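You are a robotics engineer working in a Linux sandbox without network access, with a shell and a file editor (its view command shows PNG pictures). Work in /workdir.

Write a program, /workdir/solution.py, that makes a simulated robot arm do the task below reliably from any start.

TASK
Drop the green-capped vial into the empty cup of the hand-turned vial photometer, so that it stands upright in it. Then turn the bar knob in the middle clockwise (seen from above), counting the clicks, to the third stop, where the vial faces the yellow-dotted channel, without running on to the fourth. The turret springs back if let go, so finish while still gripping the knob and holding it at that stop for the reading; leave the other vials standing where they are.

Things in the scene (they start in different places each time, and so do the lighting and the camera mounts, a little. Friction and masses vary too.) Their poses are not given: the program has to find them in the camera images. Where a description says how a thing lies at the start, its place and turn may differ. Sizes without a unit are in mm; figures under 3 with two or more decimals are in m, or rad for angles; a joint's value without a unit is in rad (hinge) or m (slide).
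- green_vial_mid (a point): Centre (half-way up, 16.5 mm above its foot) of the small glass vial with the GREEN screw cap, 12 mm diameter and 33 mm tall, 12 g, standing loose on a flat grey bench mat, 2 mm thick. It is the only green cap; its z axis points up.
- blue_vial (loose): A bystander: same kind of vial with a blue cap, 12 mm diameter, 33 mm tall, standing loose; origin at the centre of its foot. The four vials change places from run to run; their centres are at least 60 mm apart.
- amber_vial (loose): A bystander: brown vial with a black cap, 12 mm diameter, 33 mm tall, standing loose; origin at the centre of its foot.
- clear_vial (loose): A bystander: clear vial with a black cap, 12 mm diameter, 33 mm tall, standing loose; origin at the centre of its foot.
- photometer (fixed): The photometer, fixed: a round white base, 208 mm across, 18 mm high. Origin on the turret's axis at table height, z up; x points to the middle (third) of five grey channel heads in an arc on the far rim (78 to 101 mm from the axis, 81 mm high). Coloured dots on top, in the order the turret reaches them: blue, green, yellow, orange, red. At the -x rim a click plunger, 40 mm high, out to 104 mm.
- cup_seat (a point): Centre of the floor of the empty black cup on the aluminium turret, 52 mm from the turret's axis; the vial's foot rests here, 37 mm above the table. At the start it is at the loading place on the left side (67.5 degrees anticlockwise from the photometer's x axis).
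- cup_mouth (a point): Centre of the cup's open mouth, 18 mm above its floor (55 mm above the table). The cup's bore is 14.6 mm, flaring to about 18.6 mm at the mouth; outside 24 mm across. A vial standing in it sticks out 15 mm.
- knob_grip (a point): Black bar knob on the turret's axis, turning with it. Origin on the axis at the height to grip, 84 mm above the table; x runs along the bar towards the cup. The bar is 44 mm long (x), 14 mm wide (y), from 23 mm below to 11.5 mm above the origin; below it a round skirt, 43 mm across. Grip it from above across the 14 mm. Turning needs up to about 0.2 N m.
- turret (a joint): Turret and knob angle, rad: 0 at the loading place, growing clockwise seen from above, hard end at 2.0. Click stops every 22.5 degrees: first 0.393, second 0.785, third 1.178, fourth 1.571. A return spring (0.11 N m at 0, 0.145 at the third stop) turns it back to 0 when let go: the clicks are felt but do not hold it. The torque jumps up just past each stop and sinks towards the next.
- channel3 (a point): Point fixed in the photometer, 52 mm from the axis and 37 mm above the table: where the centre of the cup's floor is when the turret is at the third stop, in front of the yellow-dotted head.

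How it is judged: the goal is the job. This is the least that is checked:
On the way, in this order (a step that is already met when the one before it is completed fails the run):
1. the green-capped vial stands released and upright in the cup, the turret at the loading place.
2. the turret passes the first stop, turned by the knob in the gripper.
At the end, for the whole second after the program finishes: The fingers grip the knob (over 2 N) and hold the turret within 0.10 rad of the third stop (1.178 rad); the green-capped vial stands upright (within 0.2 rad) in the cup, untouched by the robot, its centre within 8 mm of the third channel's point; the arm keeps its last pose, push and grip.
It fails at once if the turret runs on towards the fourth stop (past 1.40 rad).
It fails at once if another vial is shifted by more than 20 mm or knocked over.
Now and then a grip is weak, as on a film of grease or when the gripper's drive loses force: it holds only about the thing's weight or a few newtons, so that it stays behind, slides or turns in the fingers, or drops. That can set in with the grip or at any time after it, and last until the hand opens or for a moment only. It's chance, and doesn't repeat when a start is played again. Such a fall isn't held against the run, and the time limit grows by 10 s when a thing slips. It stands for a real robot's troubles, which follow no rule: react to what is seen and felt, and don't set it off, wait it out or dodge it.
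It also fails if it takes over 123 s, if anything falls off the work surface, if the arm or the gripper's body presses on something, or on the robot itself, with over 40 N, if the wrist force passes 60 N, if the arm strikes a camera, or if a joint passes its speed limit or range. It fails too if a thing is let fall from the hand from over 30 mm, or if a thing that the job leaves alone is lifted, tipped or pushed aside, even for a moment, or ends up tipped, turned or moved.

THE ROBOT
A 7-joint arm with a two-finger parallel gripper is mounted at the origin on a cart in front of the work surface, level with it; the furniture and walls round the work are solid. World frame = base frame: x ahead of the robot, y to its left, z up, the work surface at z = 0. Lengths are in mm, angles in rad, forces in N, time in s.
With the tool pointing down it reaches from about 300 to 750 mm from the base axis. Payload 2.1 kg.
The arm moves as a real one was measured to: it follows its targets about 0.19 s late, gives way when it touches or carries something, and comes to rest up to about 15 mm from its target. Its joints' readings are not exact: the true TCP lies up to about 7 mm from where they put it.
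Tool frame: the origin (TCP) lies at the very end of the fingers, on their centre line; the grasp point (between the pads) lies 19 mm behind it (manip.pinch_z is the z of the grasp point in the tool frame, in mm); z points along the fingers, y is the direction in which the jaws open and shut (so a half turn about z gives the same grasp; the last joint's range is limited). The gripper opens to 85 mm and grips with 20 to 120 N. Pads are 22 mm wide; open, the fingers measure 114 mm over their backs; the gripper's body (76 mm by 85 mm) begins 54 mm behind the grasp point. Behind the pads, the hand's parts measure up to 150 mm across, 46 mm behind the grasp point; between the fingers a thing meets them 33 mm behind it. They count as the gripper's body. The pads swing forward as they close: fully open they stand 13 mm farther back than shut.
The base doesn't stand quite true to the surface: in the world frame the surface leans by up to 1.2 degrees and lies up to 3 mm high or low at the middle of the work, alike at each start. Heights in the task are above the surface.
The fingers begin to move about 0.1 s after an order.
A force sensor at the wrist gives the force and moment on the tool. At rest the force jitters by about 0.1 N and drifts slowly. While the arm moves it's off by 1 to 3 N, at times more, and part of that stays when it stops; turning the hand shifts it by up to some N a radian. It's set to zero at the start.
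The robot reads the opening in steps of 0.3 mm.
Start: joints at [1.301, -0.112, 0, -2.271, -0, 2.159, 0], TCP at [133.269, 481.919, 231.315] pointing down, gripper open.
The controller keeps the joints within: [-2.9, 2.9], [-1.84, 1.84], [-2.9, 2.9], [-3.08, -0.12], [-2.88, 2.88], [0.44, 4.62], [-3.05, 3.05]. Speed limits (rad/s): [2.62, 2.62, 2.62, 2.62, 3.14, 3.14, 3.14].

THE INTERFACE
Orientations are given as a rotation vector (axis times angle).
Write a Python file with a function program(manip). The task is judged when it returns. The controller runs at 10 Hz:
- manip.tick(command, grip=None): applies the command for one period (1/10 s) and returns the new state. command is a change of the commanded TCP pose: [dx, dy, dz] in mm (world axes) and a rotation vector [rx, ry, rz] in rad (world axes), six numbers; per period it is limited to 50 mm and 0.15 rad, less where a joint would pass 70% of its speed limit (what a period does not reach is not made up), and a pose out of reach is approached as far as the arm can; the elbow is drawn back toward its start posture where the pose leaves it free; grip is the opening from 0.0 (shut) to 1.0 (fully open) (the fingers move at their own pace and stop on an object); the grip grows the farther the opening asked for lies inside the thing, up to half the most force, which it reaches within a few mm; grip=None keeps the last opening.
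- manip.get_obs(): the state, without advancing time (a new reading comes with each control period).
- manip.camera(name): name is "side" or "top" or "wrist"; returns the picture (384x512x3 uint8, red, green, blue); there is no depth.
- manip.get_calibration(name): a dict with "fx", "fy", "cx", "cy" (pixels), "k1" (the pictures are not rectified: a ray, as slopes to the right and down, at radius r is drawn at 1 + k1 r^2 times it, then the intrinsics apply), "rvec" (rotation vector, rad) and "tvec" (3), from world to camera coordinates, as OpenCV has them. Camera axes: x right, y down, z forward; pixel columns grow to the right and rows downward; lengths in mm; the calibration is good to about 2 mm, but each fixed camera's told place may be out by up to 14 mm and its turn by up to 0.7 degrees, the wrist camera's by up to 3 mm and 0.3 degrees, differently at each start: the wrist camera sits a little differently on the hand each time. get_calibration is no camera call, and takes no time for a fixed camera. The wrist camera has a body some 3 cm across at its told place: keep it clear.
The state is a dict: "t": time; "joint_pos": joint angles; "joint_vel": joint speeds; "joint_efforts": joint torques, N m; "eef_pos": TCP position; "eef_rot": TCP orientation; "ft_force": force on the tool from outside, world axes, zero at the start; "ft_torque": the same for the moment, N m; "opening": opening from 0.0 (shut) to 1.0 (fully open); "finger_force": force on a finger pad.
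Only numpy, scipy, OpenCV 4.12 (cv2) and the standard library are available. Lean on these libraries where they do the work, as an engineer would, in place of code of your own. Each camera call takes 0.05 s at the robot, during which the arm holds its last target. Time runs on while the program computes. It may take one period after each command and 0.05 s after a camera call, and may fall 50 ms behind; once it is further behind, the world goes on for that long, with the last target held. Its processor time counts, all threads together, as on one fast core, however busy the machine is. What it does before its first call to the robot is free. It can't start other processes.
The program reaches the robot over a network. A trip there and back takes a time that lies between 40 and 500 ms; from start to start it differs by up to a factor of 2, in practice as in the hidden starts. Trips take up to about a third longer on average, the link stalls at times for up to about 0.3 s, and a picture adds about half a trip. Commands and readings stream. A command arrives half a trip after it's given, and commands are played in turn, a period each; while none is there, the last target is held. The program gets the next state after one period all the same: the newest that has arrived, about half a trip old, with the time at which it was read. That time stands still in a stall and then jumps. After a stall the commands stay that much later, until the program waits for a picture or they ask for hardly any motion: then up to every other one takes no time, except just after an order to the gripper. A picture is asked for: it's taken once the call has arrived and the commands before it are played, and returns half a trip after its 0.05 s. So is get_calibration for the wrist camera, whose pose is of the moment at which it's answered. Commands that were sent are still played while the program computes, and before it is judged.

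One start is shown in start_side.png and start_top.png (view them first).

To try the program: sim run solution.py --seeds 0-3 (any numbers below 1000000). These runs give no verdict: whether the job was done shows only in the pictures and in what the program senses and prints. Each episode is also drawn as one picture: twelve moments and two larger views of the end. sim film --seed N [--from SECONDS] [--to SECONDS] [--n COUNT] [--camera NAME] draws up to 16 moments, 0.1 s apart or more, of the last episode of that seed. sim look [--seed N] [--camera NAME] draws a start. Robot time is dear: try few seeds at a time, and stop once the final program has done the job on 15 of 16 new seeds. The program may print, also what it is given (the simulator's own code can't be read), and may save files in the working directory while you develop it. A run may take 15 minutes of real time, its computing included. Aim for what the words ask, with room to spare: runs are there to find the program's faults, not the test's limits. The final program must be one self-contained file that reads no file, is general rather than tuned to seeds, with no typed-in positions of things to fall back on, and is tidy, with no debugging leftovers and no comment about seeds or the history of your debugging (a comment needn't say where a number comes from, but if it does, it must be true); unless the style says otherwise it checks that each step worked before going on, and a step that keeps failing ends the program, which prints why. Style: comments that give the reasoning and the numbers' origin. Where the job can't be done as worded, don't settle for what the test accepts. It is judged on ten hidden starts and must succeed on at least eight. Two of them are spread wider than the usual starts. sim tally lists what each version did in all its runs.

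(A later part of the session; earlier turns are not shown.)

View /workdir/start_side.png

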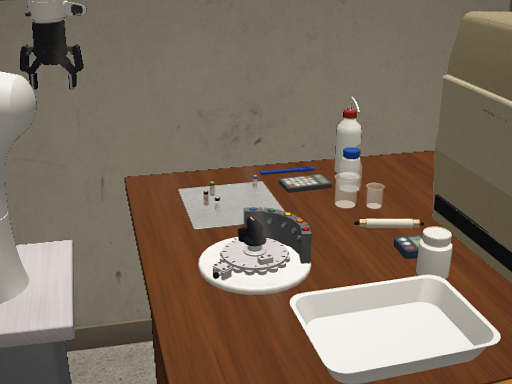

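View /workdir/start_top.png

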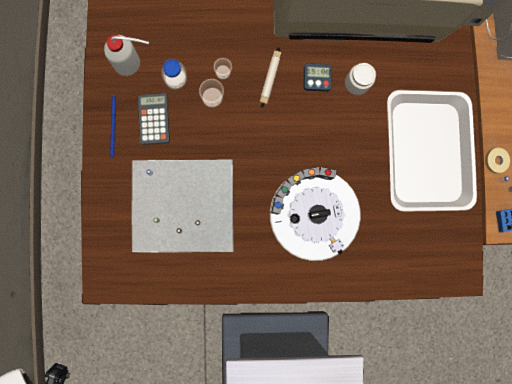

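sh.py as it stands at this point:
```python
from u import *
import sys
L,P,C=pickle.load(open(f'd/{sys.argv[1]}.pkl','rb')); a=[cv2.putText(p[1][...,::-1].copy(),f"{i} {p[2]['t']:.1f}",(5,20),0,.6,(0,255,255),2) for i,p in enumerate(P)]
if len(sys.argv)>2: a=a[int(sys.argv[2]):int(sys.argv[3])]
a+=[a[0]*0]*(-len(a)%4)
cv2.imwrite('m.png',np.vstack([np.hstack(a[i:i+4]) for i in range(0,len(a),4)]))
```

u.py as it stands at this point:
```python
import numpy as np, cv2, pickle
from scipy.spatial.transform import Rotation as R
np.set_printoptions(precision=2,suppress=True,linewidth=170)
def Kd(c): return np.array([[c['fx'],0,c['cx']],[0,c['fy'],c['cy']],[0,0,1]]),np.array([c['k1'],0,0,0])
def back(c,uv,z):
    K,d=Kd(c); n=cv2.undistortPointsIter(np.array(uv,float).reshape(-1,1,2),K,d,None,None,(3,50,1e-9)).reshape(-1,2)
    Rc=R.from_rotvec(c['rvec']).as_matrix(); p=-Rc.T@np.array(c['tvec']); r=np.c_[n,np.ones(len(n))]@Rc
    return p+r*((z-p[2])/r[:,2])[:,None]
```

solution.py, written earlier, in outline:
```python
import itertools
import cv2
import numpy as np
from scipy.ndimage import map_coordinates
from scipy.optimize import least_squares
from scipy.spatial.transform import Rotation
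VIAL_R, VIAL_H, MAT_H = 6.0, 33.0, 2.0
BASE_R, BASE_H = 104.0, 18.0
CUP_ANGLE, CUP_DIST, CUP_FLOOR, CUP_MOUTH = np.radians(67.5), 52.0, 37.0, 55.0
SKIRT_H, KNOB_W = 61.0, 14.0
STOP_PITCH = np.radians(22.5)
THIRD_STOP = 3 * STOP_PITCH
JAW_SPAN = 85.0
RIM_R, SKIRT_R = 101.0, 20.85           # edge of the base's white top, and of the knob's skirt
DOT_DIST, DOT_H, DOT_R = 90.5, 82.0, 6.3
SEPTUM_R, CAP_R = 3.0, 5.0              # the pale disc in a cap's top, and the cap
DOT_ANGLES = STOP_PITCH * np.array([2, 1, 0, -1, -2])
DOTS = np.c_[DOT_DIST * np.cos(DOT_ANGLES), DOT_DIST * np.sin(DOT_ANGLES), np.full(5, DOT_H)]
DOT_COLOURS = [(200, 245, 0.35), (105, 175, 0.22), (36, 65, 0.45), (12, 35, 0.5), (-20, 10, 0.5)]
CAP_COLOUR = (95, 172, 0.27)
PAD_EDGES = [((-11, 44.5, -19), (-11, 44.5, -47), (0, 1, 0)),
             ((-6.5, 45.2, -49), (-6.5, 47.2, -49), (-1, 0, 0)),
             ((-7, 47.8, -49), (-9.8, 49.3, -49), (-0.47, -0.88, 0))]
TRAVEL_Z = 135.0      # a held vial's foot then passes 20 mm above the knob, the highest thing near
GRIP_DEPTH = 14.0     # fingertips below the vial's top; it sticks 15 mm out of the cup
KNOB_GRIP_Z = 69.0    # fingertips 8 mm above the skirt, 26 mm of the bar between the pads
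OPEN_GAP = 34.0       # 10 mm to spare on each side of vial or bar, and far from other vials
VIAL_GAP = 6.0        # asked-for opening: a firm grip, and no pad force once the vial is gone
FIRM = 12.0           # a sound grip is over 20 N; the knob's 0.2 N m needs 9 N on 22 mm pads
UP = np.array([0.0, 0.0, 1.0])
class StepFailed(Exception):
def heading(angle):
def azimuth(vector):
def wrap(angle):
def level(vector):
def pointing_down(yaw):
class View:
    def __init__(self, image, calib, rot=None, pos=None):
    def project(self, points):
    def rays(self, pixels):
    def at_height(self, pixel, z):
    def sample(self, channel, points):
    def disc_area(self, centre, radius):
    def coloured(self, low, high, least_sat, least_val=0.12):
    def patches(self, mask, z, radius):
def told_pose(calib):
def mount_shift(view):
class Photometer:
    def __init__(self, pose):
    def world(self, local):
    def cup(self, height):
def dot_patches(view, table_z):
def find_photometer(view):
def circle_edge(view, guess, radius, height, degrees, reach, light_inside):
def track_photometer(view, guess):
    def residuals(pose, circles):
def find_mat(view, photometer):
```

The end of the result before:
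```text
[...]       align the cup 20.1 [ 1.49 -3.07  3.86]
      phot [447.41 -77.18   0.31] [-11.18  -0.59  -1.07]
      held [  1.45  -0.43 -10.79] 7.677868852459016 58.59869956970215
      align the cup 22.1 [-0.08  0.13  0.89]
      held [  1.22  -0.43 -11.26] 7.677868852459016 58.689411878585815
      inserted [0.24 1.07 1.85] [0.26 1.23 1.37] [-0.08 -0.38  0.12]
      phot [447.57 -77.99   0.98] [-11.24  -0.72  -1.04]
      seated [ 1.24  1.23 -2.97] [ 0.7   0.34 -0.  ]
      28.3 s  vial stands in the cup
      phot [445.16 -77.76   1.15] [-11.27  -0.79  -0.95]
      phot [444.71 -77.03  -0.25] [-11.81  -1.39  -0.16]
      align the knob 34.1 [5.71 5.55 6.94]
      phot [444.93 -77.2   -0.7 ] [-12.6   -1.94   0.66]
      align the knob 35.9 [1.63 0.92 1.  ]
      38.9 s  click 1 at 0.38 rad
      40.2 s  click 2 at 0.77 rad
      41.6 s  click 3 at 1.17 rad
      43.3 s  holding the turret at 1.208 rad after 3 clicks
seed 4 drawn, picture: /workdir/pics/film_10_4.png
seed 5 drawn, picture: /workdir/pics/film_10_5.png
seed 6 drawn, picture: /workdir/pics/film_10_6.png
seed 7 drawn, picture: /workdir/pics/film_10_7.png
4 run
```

```bash
cd /workdir; python3 sh.py f573; python3 -c "
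from u import *
L,P,C=pickle.load(open('d/f573.pkl','rb')); p=C['wrist'][1]['eef_pos']
for c,g,o in L:
    p=p+c[:3]
    if 22.4<o['t']<26 or 31<o['t']<39: print(round(o['t'],2),p,o['eef_pos'],o['ft_force'],round(g,2),round(o['opening']*85,1),round(o['finger_force'],1))
"
```

View /workdir/m.png

View /workdir/pics/film_10_4.png

```text
22.48 [551.75   5.29  79.82] [549.39  14.53  84.31] [-0.07  0.37  0.02] 0.07 7.7 58.6
22.57 [558.8   12.19  78.23] [549.41  14.62  84.31] [-0.13  0.29  0.06] 0.07 7.7 58.6
22.68 [551.85  19.1   76.64] [549.41  14.59  84.33] [-0.07  0.21 -0.03] 0.07 7.7 58.6
22.79 [544.9   12.    75.05] [549.43  14.6   84.35] [-0.04  0.3  -0.03] 0.07 7.7 58.6
22.88 [551.95   4.9   73.46] [549.45  14.56  84.36] [-0.11  0.24  0.07] 0.07 7.7 58.6
22.99 [559.    11.81  71.87] [549.43  13.94  84.33] [-0.26  0.73  0.09] 0.07 7.7 58.6
23.07 [552.05  18.71  70.28] [549.43  12.08  84.15] [-0.25 -0.07 -0.32] 0.07 7.7 58.6
23.18 [545.1   11.61  68.68] [550.05  10.95  83.39] [ 0.13 -0.28 -0.02] 0.07 7.7 58.6
23.28 [552.15   4.52  67.09] [549.96  13.98  81.71] [0.4  0.93 0.08] 0.07 7.7 58.6
23.38 [559.2   11.42  65.5 ] [548.59  15.2   79.76] [-0.43  0.24 -0.44] 0.07 7.7 58.6
23.49 [552.25  18.32  63.91] [548.36  12.95  78.14] [-0.27 -0.12 -0.26] 0.07 7.7 58.6
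23.58 [545.3   11.23  62.32] [549.43  12.16  76.86] [ 0.2  -0.17 -0.15] 0.07 7.7 58.6
23.69 [552.35   4.13  60.73] [549.48  14.24  74.9 ] [ 0.14  0.38 -0.04] 0.07 7.7 58.6
23.78 [559.4   11.03  59.14] [548.53  14.5   73.2 ] [0.25 0.01 0.26] 0.07 7.7 58.7
23.88 [552.46  17.94  57.55] [548.73  12.53  72.1 ] [ 0.03 -0.04  0.43] 0.07 7.7 58.6
23.99 [545.51  10.84  55.96] [549.96  12.03  70.74] [ 0.22 -0.1  -0.19] 0.07 7.7 58.6
24.09 [552.51   3.84  55.96] [549.81  13.83  68.86] [0.53 0.7  0.44] 0.07 7.7 58.6
24.18 [559.51  10.84  55.96] [549.14  13.89  67.26] [ 0.5   0.53 -0.06] 0.07 7.7 58.6
24.27 [552.51  17.84  55.96] [548.98  12.2   65.81] [-0.08  0.61  0.04] 0.07 7.7 58.6
24.34 [545.51  10.84  55.96] [549.86  11.75  65.08] [-0.38  0.66 -0.05] 0.07 7.7 58.6
24.46 [552.51   3.84  55.96] [550.31  13.29  63.19] [ 0.33  0.18 -0.37] 0.07 7.7 58.6
24.59 [558.81  10.84  55.96] [549.17  13.78  60.7 ] [-0.13  0.5  -0.41] 0.07 7.7 58.6
24.68 [552.51  16.09  55.96] [549.15  12.07  59.83] [ 0.68  2.03 -0.57] 0.07 7.7 58.6
24.78 [549.01  10.84  55.96] [550.73  12.25  59.82] [0.21 0.28 0.19] 0.07 7.7 58.6
24.88 [552.51  10.84  55.96] [550.77  13.61  59.42] [-0.18  0.08 -0.27] 0.07 7.7 58.6
24.99 [552.51  10.84  55.96] [549.61  13.78  58.63] [-0.37  0.06  0.18] 0.07 7.7 58.7
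25.08 [552.51  10.84  55.96] [549.66  12.33  58.59] [-0.36 -0.14  0.33] 0.07 7.7 58.7
25.19 [552.51  10.84  55.96] [550.57  12.25  58.93] [ 0.24  0.46 -0.13] 0.07 7.7 58.7
31.67 [524.74 -31.13 118.37] [519.12 -29.68 119.33] [-0.18  0.29 -0.06] 0.4 33.9 0.0
31.77 [517.74 -24.13 114.63] [519.15 -29.66 119.35] [-0.17  0.16 -0.03] 0.4 33.9 0.0
31.86 [510.74 -31.13 110.88] [519.1  -29.65 119.29] [-0.15 -0.01 -0.12] 0.4 33.9 0.0
31.95 [517.74 -38.13 107.14] [519.13 -29.68 119.34] [-0.13  0.08 -0.06] 0.4 33.9 0.0
32.08 [524.74 -31.13 103.39] [519.1  -29.67 119.27] [-0.14  0.04 -0.06] 0.4 33.9 0.0
32.16 [517.74 -24.13  99.65] [519.14 -29.66 119.33] [-0.17  0.1  -0.25] 0.4 33.9 0.0
32.24 [510.74 -31.13  95.91] [519.28 -29.54 119.45] [-0.   -0.07  0.23] 0.4 33.9 0.0
32.35 [517.74 -38.13  92.16] [519.06 -27.67 119.08] [0.69 0.24 0.5 ] 0.4 33.9 0.0
32.48 [524.74 -31.13  88.42] [516.29 -27.03 116.44] [-0.26  0.59 -0.46] 0.4 33.9 0.0
32.56 [517.74 -24.13  84.67] [515.44 -28.74 114.23] [-0.9  -0.41 -0.06] 0.4 33.9 0.0
32.67 [510.74 -31.13  80.93] [516.53 -30.07 110.77] [ 0.43 -0.24  0.13] 0.4 33.9 0.0
32.75 [517.74 -38.13  77.19] [516.79 -28.84 107.39] [0.55 0.6  0.71] 0.4 33.9 0.0
32.86 [524.74 -31.13  73.44] [515.37 -27.95 102.68] [-0.8   0.29 -0.27] 0.4 33.9 0.0
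32.97 [517.74 -24.13  73.44] [514.63 -29.51  98.61] [-1.27 -0.56  0.17] 0.4 33.9 0.0
33.07 [510.74 -31.13  73.44] [515.79 -30.14  95.13] [-0.25 -0.21  0.21] 0.4 33.9 0.0
33.17 [517.74 -38.13  73.44] [516.03 -28.53  90.92] [0.16 0.98 0.13] 0.4 33.9 0.0
33.27 [524.74 -31.13  73.44] [514.69 -28.34  86.92] [-0.2  -0.46  0.29] 0.4 33.9 0.0
33.36 [517.74 -24.13  73.44] [514.4  -29.63  84.03] [0.15 0.03 0.01] 0.4 33.9 0.0
33.48 [511.44 -31.13  73.44] [515.68 -30.21  80.14] [-0.5   0.09 -0.11] 0.4 33.9 0.0
33.58 [517.74 -36.38  73.44] [515.45 -28.66  77.22] [-0.23  0.73 -0.4 ] 0.4 33.9 0.0
33.67 [521.24 -31.13  73.44] [514.38 -28.36  75.92] [-0.22  0.32  0.15] 0.4 33.9 0.0
33.76 [517.74 -31.13  73.44] [514.28 -29.69  75.77] [0.13 0.55 0.25] 0.4 33.9 0.0
33.84 [517.74 -31.13  73.44] [514.98 -30.77  76.14] [ 0.04  0.06 -0.24] 0.4 33.9 0.0
33.84 [517.74 -31.13  73.44] [514.98 -30.77  76.14] [ 0.04  0.06 -0.24] 0.4 33.9 0.0
34.07 [517.74 -31.13  73.44] [515.73 -28.34  76.22] [-0.12  0.14 -0.4 ] 0.4 33.9 0.0
35.02 [524.82 -21.05  65.94] [515.96 -29.74  76.41] [-0.09  0.17 -0.03] 0.4 33.9 0.0
35.12 [517.82 -28.05  65.94] [515.96 -29.69  76.4 ] [-0.06  0.17 -0.15] 0.4 33.9 0.0
35.19 [524.82 -35.05  65.94] [515.95 -29.71  76.4 ] [-0.1   0.11 -0.09] 0.4 33.9 0.0
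35.3 [531.82 -28.05  65.94] [515.94 -29.73  76.39] [-0.13  0.2  -0.09] 0.4 33.9 0.0
35.41 [524.82 -21.05  65.94] [515.92 -29.73  76.37] [-0.32  0.21 -0.09] 0.4 33.9 0.0
35.5 [518.52 -28.05  65.94] [515.95 -29.67  76.37] [-0.11  0.07  0.24] 0.4 33.9 0.0
35.62 [524.82 -33.3   65.94] [516.78 -27.38  74.68] [0.6  0.71 0.33] 0.4 33.9 0.0
35.7 [528.32 -28.05  65.94] [516.69 -26.15  72.26] [-0.03  0.82 -0.31] 0.4 33.9 0.0
35.82 [524.82 -28.05  65.94] [517.19 -27.35  69.84] [-0.16 -0.21 -0.54] 0.4 33.9 0.0
35.87 [524.82 -28.05  65.94] [518.81 -27.61  69.59] [-0.67 -0.58 -0.32] 0.4 33.9 0.0
36.01 [524.82 -28.05  65.94] [522.28 -26.07  69.28] [-0.2  -0.3  -0.15] 0.4 33.9 0.0
36.11 [524.82 -28.05  65.94] [521.73 -25.56  68.82] [-0.4   0.65 -0.23] 0.4 33.9 0.0
36.97 [524.82 -28.05  65.94] [522.19 -26.89  69.07] [-0.07  0.12 -0.15] 0.0 33.9 0.0
37.07 [524.82 -28.05  65.94] [522.16 -26.86  69.03] [ 0.03  0.22 -0.18] 0.0 33.9 0.0
37.15 [524.82 -28.05  65.94] [522.16 -26.87  69.04] [ 0.02  0.17 -0.12] 0.0 33.9 0.0
37.25 [524.82 -28.05  65.94] [522.16 -26.9   69.03] [-0.16  0.15 -0.15] 0.0 33.9 0.0
37.27 [524.82 -28.05  65.94] [522.15 -26.88  69.04] [-0.1   0.28 -0.07] 0.0 33.9 0.0
37.27 [524.82 -28.05  65.94] [522.15 -26.88  69.04] [-0.1   0.28 -0.07] 0.0 33.9 0.0
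37.56 [524.82 -28.05  65.94] [521.6  -26.31  69.19] [-11.24  -0.65  11.37] 0.0 13.2 62.5
37.66 [524.82 -28.05  65.94] [521.44 -26.32  69.25] [-5.65  1.68  3.37] 0.0 13.0 60.8
37.77 [524.82 -28.05  65.94] [521.44 -26.35  69.25] [-5.37  1.67  3.22] 0.0 13.0 60.8
37.86 [524.82 -28.05  65.94] [521.42 -26.35  69.24] [-5.71  1.66  3.18] 0.0 13.0 60.8
37.97 [524.82 -28.05  65.94] [521.4  -26.39  69.22] [-5.6   1.63  2.84] 0.0 13.0 60.8
38.07 [524.82 -28.05  65.94] [521.43 -26.37  69.25] [-5.51  1.61  3.05] 0.0 13.0 60.8
38.15 [524.82 -28.05  65.94] [521.44 -26.34  69.25] [-5.62  1.67  3.11] 0.0 13.0 60.8
38.27 [524.82 -28.05  65.94] [521.43 -26.32  69.25] [-5.6   1.61  3.17] 0.0 13.0 60.8
38.36 [524.82 -28.05  65.94] [521.45 -26.34  69.26] [-5.47  1.74  3.08] 0.0 13.0 60.8
38.46 [524.82 -28.05  65.94] [521.42 -26.36  69.24] [-5.51  1.81  3.04] 0.0 13.0 60.8
38.57 [524.82 -28.05  65.94] [521.43 -26.35  69.25] [-5.6   1.71  2.8 ] 0.0 13.0 61.0
38.66 [524.82 -28.05  65.94] [521.42 -26.33  69.24] [-5.81  1.56  2.69] 0.0 13.0 60.9
38.73 [524.82 -28.05  65.94] [521.45 -26.3   69.26] [-5.75  1.28  2.78] 0.0 13.0 60.9
38.86 [524.82 -28.05  65.94] [521.48 -26.33  69.29] [-6.1   1.09  2.68] 0.0 13.0 60.9
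38.94 [524.82 -28.05  65.94] [521.43 -26.34  69.25] [-5.85  0.95  2.66] 0.0 13.0 60.7
```

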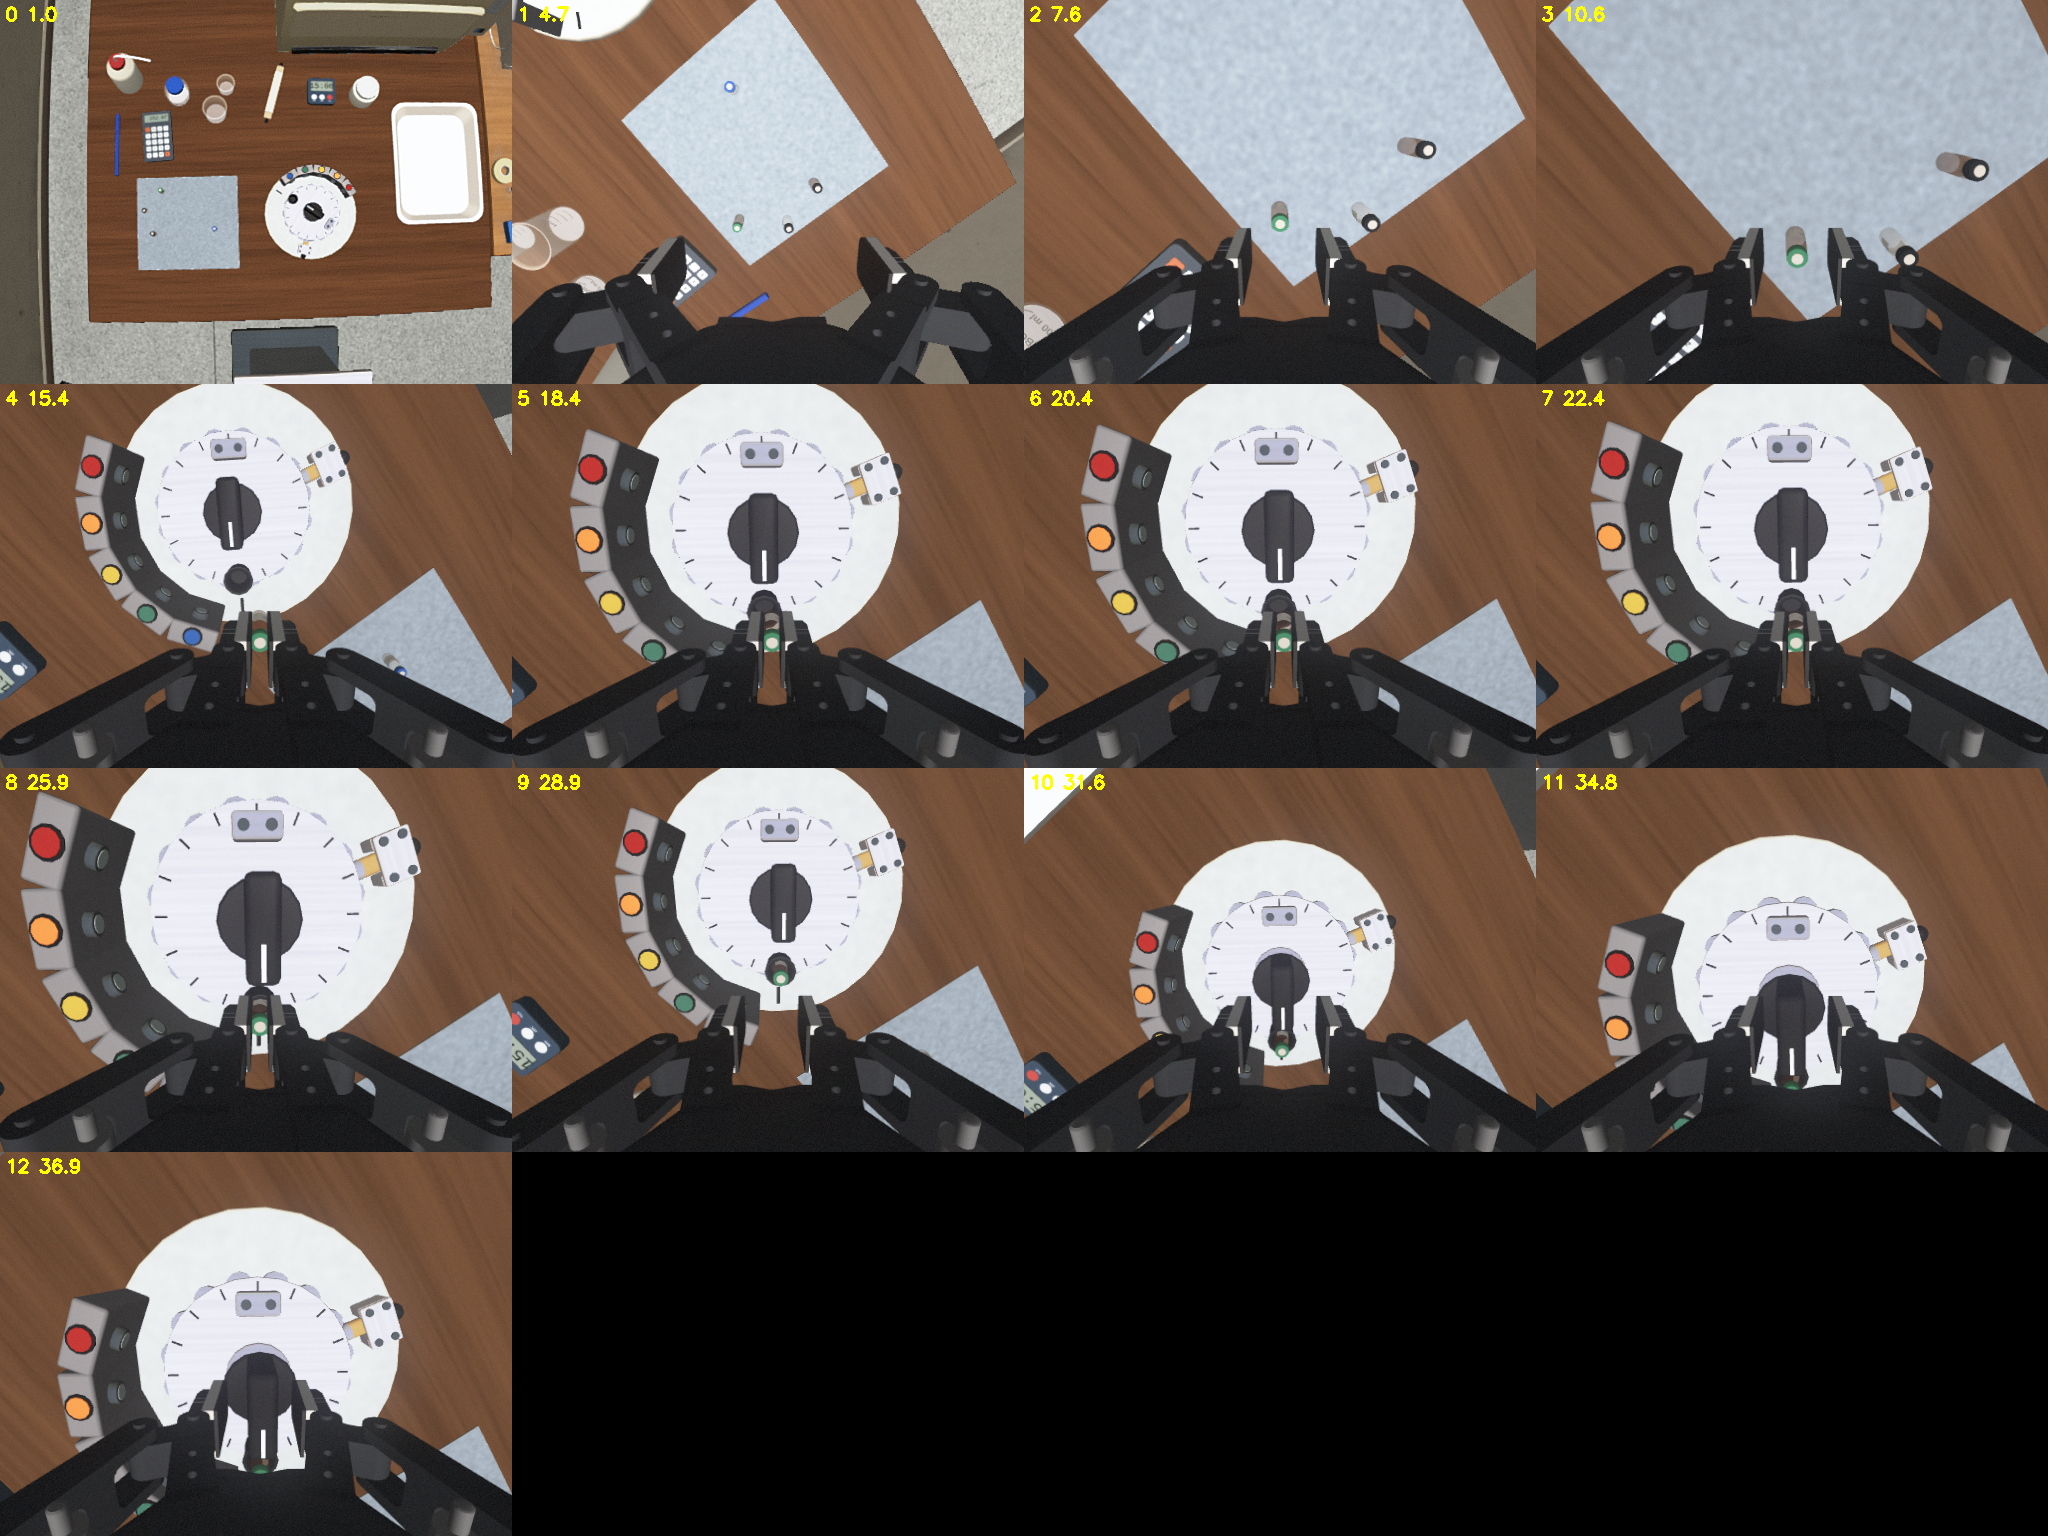

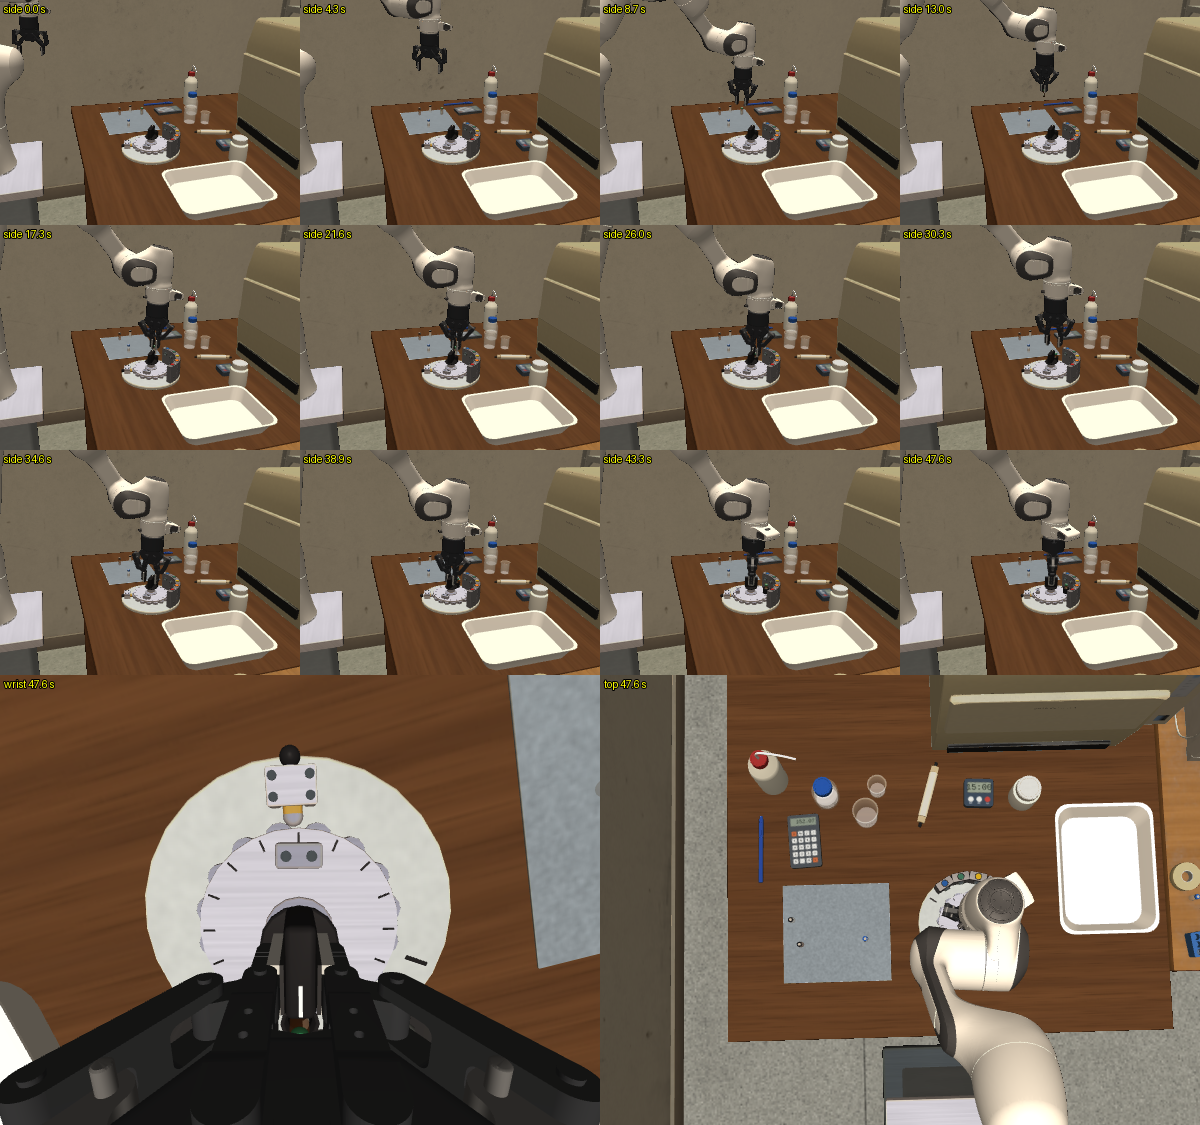

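```bash
cd /workdir; cat > a9.py <<'E'
from u import *
from solution import *
import solution
def views(tag):
    L,P,C=pickle.load(open(f'd/{tag}.pkl','rb')); c,o=C['wrist']; T=R.from_rotvec(o['eef_rot']); r,p=told_pose(c); cr=T.inv()*r; cp=T.inv().apply(p-o['eef_pos'])
    cp=cp+mount_shift(View(P[1][1],c,cr,cp)); V=[None]
    for n,im,o in P[1:]:
        T=R.from_rotvec(o['eef_rot']); v=View(im,c,T*cr,o['eef_pos']+T.apply(cp)); v.o=o; V.append(v)
    return V
def size(v,c,ch,lo,hi):
    sp=heading(np.linspace(0,2*np.pi,32,endpoint=False)); radii=np.arange(.05,4.6,.1)
    for _ in range(4):
        pr=v.sample(ch,c+sp[:,None]*radii[:,None]); pale,ring=pr[:,5:20].mean(),np.median(pr[:,lo:hi])
        e=.1*((pr[:,:lo+2]-ring)/(pale-ring)).clip(-.2,1.2).sum(1); c=c+2*e@sp/32; c=v.pos+(c-v.pos)*3/e.mean()
    return c[2],pale,ring
if __name__=='__main__':
  for tag in ('s3','f573','3e4b','c4ca','9308'):
    print(tag)
    for k,v in enumerate(views(tag)):
        if k<2: continue
        t=v.o['eef_pos']; held=v.o['opening']<.12
        z=t[2]+12 if held else (35 if t[1]>150 else 72)
        c=find_cap(v,np.r_[t[:2],z],70)
        if c is None: continue
        Y=v.image@[.299,.587,.114]; b=t[2] if held else 0
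        print(k,held,round(t[2],1),np.array([c[2],size(v,c,Y,38,42)[0],size(v,c,v.image[...,1],38,42)[0]])-b,np.round(size(v,c,Y,38,42)[1:]))
E
python3 a9.py
cat > drop.py <<'E'

_t0=_Rec.tick
def _tick(s,c,grip=None):
    s.n=getattr(s,'n',0)
    if s.n or (s.L and s.L[-1][2]['finger_force']>20 and c[2]>1): s.n+=1
    if DROP_AT<=s.n<DROP_AT+5: grip=max(grip,.2)
    return _t0(s,c,grip)
_Rec.tick=_tick
E
cat > p4m.py <<'E'

def program(m):
    j=Job(m); a=j.arm; j.pick(j.find_vial()); p=a.tcp
    a.glide(np.r_[j.photometer.cup(0)[:2],TRAVEL_Z]); a.wait(5); a.grip=OPEN_GAP/85
    a.glide(np.r_[(p[:2]+a.tcp[:2])/2,190]); a.look(); a.glide(j.mat+190*UP); a.look(); a.wait(20); a.look(); a.look_down()
DROP_AT=12
E
cat solution.py p4m.py log.py drop.py > p4.py; sim run p4.py --seeds 8-9
```

```text
s3
2 False 55.8 [35.47 34.66 34.04] [233. 128.]
3 False 15.2 [34.54 33.19 31.76] [222. 117.]
4 False -0.5 [34.15 32.65 31.1 ] [215. 112.]
5 False 17.2 [34.9 33.1 31.2] [222. 118.]
6 True 17.6 [17.74 16.38 15.23] [224. 119.]
7 True 139.0 [15.86 15.18 14.31] [201. 102.]
8 True 87.4 [16.04 15.03 14.09] [201. 102.]
9 True 122.3 [15.87 15.04 14.04] [199. 102.]
10 True 114.1 [15.26 13.94 13.11] [199. 101.]
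f573
2 False 58.3 [35.4  33.97 32.71] [240. 143.]
3 False 22.3 [35.38 34.08 32.88] [228. 130.]
4 True 130.3 [12.09 10.06  8.57] [220. 121.]
5 True 89.3 [12.11 10.08  8.69] [220. 121.]
6 True 86.6 [12.11 10.3   8.63] [220. 121.]
7 True 84.3 [12.72 10.62  9.17] [220. 121.]
8 True 59.0 [12.43 10.4   9.12] [220. 122.]
9 False 116.6 [68.98 67.03 65.31] [223. 129.]
10 False 119.3 [67.92 62.17 56.85] [221. 129.]
3e4b
2 False 57.0 [35.16 34.05 32.95] [235. 133.]
3 False 23.5 [35.1  33.47 31.98] [229. 126.]
4 False 21.6 [34.21 32.62 30.97] [228. 126.]
5 True 132.2 [8.86 6.35 4.47] [207. 109.]
6 True 92.5 [9.1  6.26 4.45] [206. 108.]
7 True 90.1 [9.38 6.59 5.12] [206. 109.]
8 True 63.6 [9.99 7.17 5.27] [206. 108.]
9 False 117.6 [69.2  66.18 63.13] [207. 112.]
10 False 120.7 [68.41 64.55 60.07] [208. 116.]
c4ca
2 False 57.4 [34.47 32.7  31.1 ] [226. 124.]
3 False 22.6 [34.61 33.25 31.98] [225. 122.]
4 True 130.3 [12.7  10.17  8.64] [224. 120.]
5 True 88.2 [12.51 10.26  8.78] [224. 120.]
6 True 83.8 [12.64 10.43  8.86] [224. 119.]
7 True 57.9 [12.43  9.7   7.83] [220. 117.]
8 False 116.5 [69.95 66.85 64.22] [224. 123.]
9 False 118.2 [67.65 63.12 59.4 ] [223. 126.]
9308
2 False 56.4 [34.37 32.69 31.19] [234. 132.]
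3 False 23.9 [34.39 32.92 31.42] [235. 132.]
4 False 20.7 [34.37 32.72 31.21] [235. 131.]
5 True 130.0 [11.54  9.28  7.58] [215. 113.]
6 True 88.5 [10.84  8.55  6.78] [215. 114.]
7 True 85.5 [10.78  8.78  7.09] [215. 114.]
8 True 61.5 [11.25  9.    7.22] [215. 113.]
9 False 117.3 [67.98 64.8  62.04] [215. 116.]
10 False 118.8 [66.56 63.54 58.94] [210. 117.]
seed 8: ran (28.04 s)
  peaks (forces smoothed over 0.04 s; joint_speed as a share of its limit): {'wrist_N': 2.04, 'joint_speed': 0.18}
  printed:
    TAG 35da
      cap [426.07 319.58  33.19]
      cap [425.96 318.98  33.91]
      align the vial 11.5 [-0.36  1.24  2.78]
      cap [425.78 319.19  33.53]
      align the vial 13.5 [ 0.18 -0.14  0.47]
      grip 7.677868852459016 58.6146605014801
seed 9: ran (24.67 s)
  peaks (forces smoothed over 0.04 s; joint_speed as a share of its limit): {'wrist_N': 2.21, 'joint_speed': 0.2}
  printed:
    TAG 7e39
      cap [455.86 287.81  32.53]
      cap [456.14 287.68  32.37]
      align the vial 10.0 [0.9  1.97 4.36]
      cap [455.94 287.55  32.9 ]
      align the vial 11.8 [ 0.05 -0.08 -0.07]
      grip 7.942622950819673 58.597397804260254
seed 8 drawn, picture: /workdir/pics/film_12_8.png
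seed 9 drawn, picture: /workdir/pics/film_12_9.png
2 run
```

```bash
cd /workdir; python3 sh.py 35da 4 12; cp m.png m1.png; python3 sh.py 7e39 4 12; python3 -c "
from u import *
a=cv2.imread('m1.png');b=cv2.imread('m.png');cv2.imwrite('m.png',np.vstack([a[:,:2048],b[:,:2048]]))"
```

View /workdir/m.png

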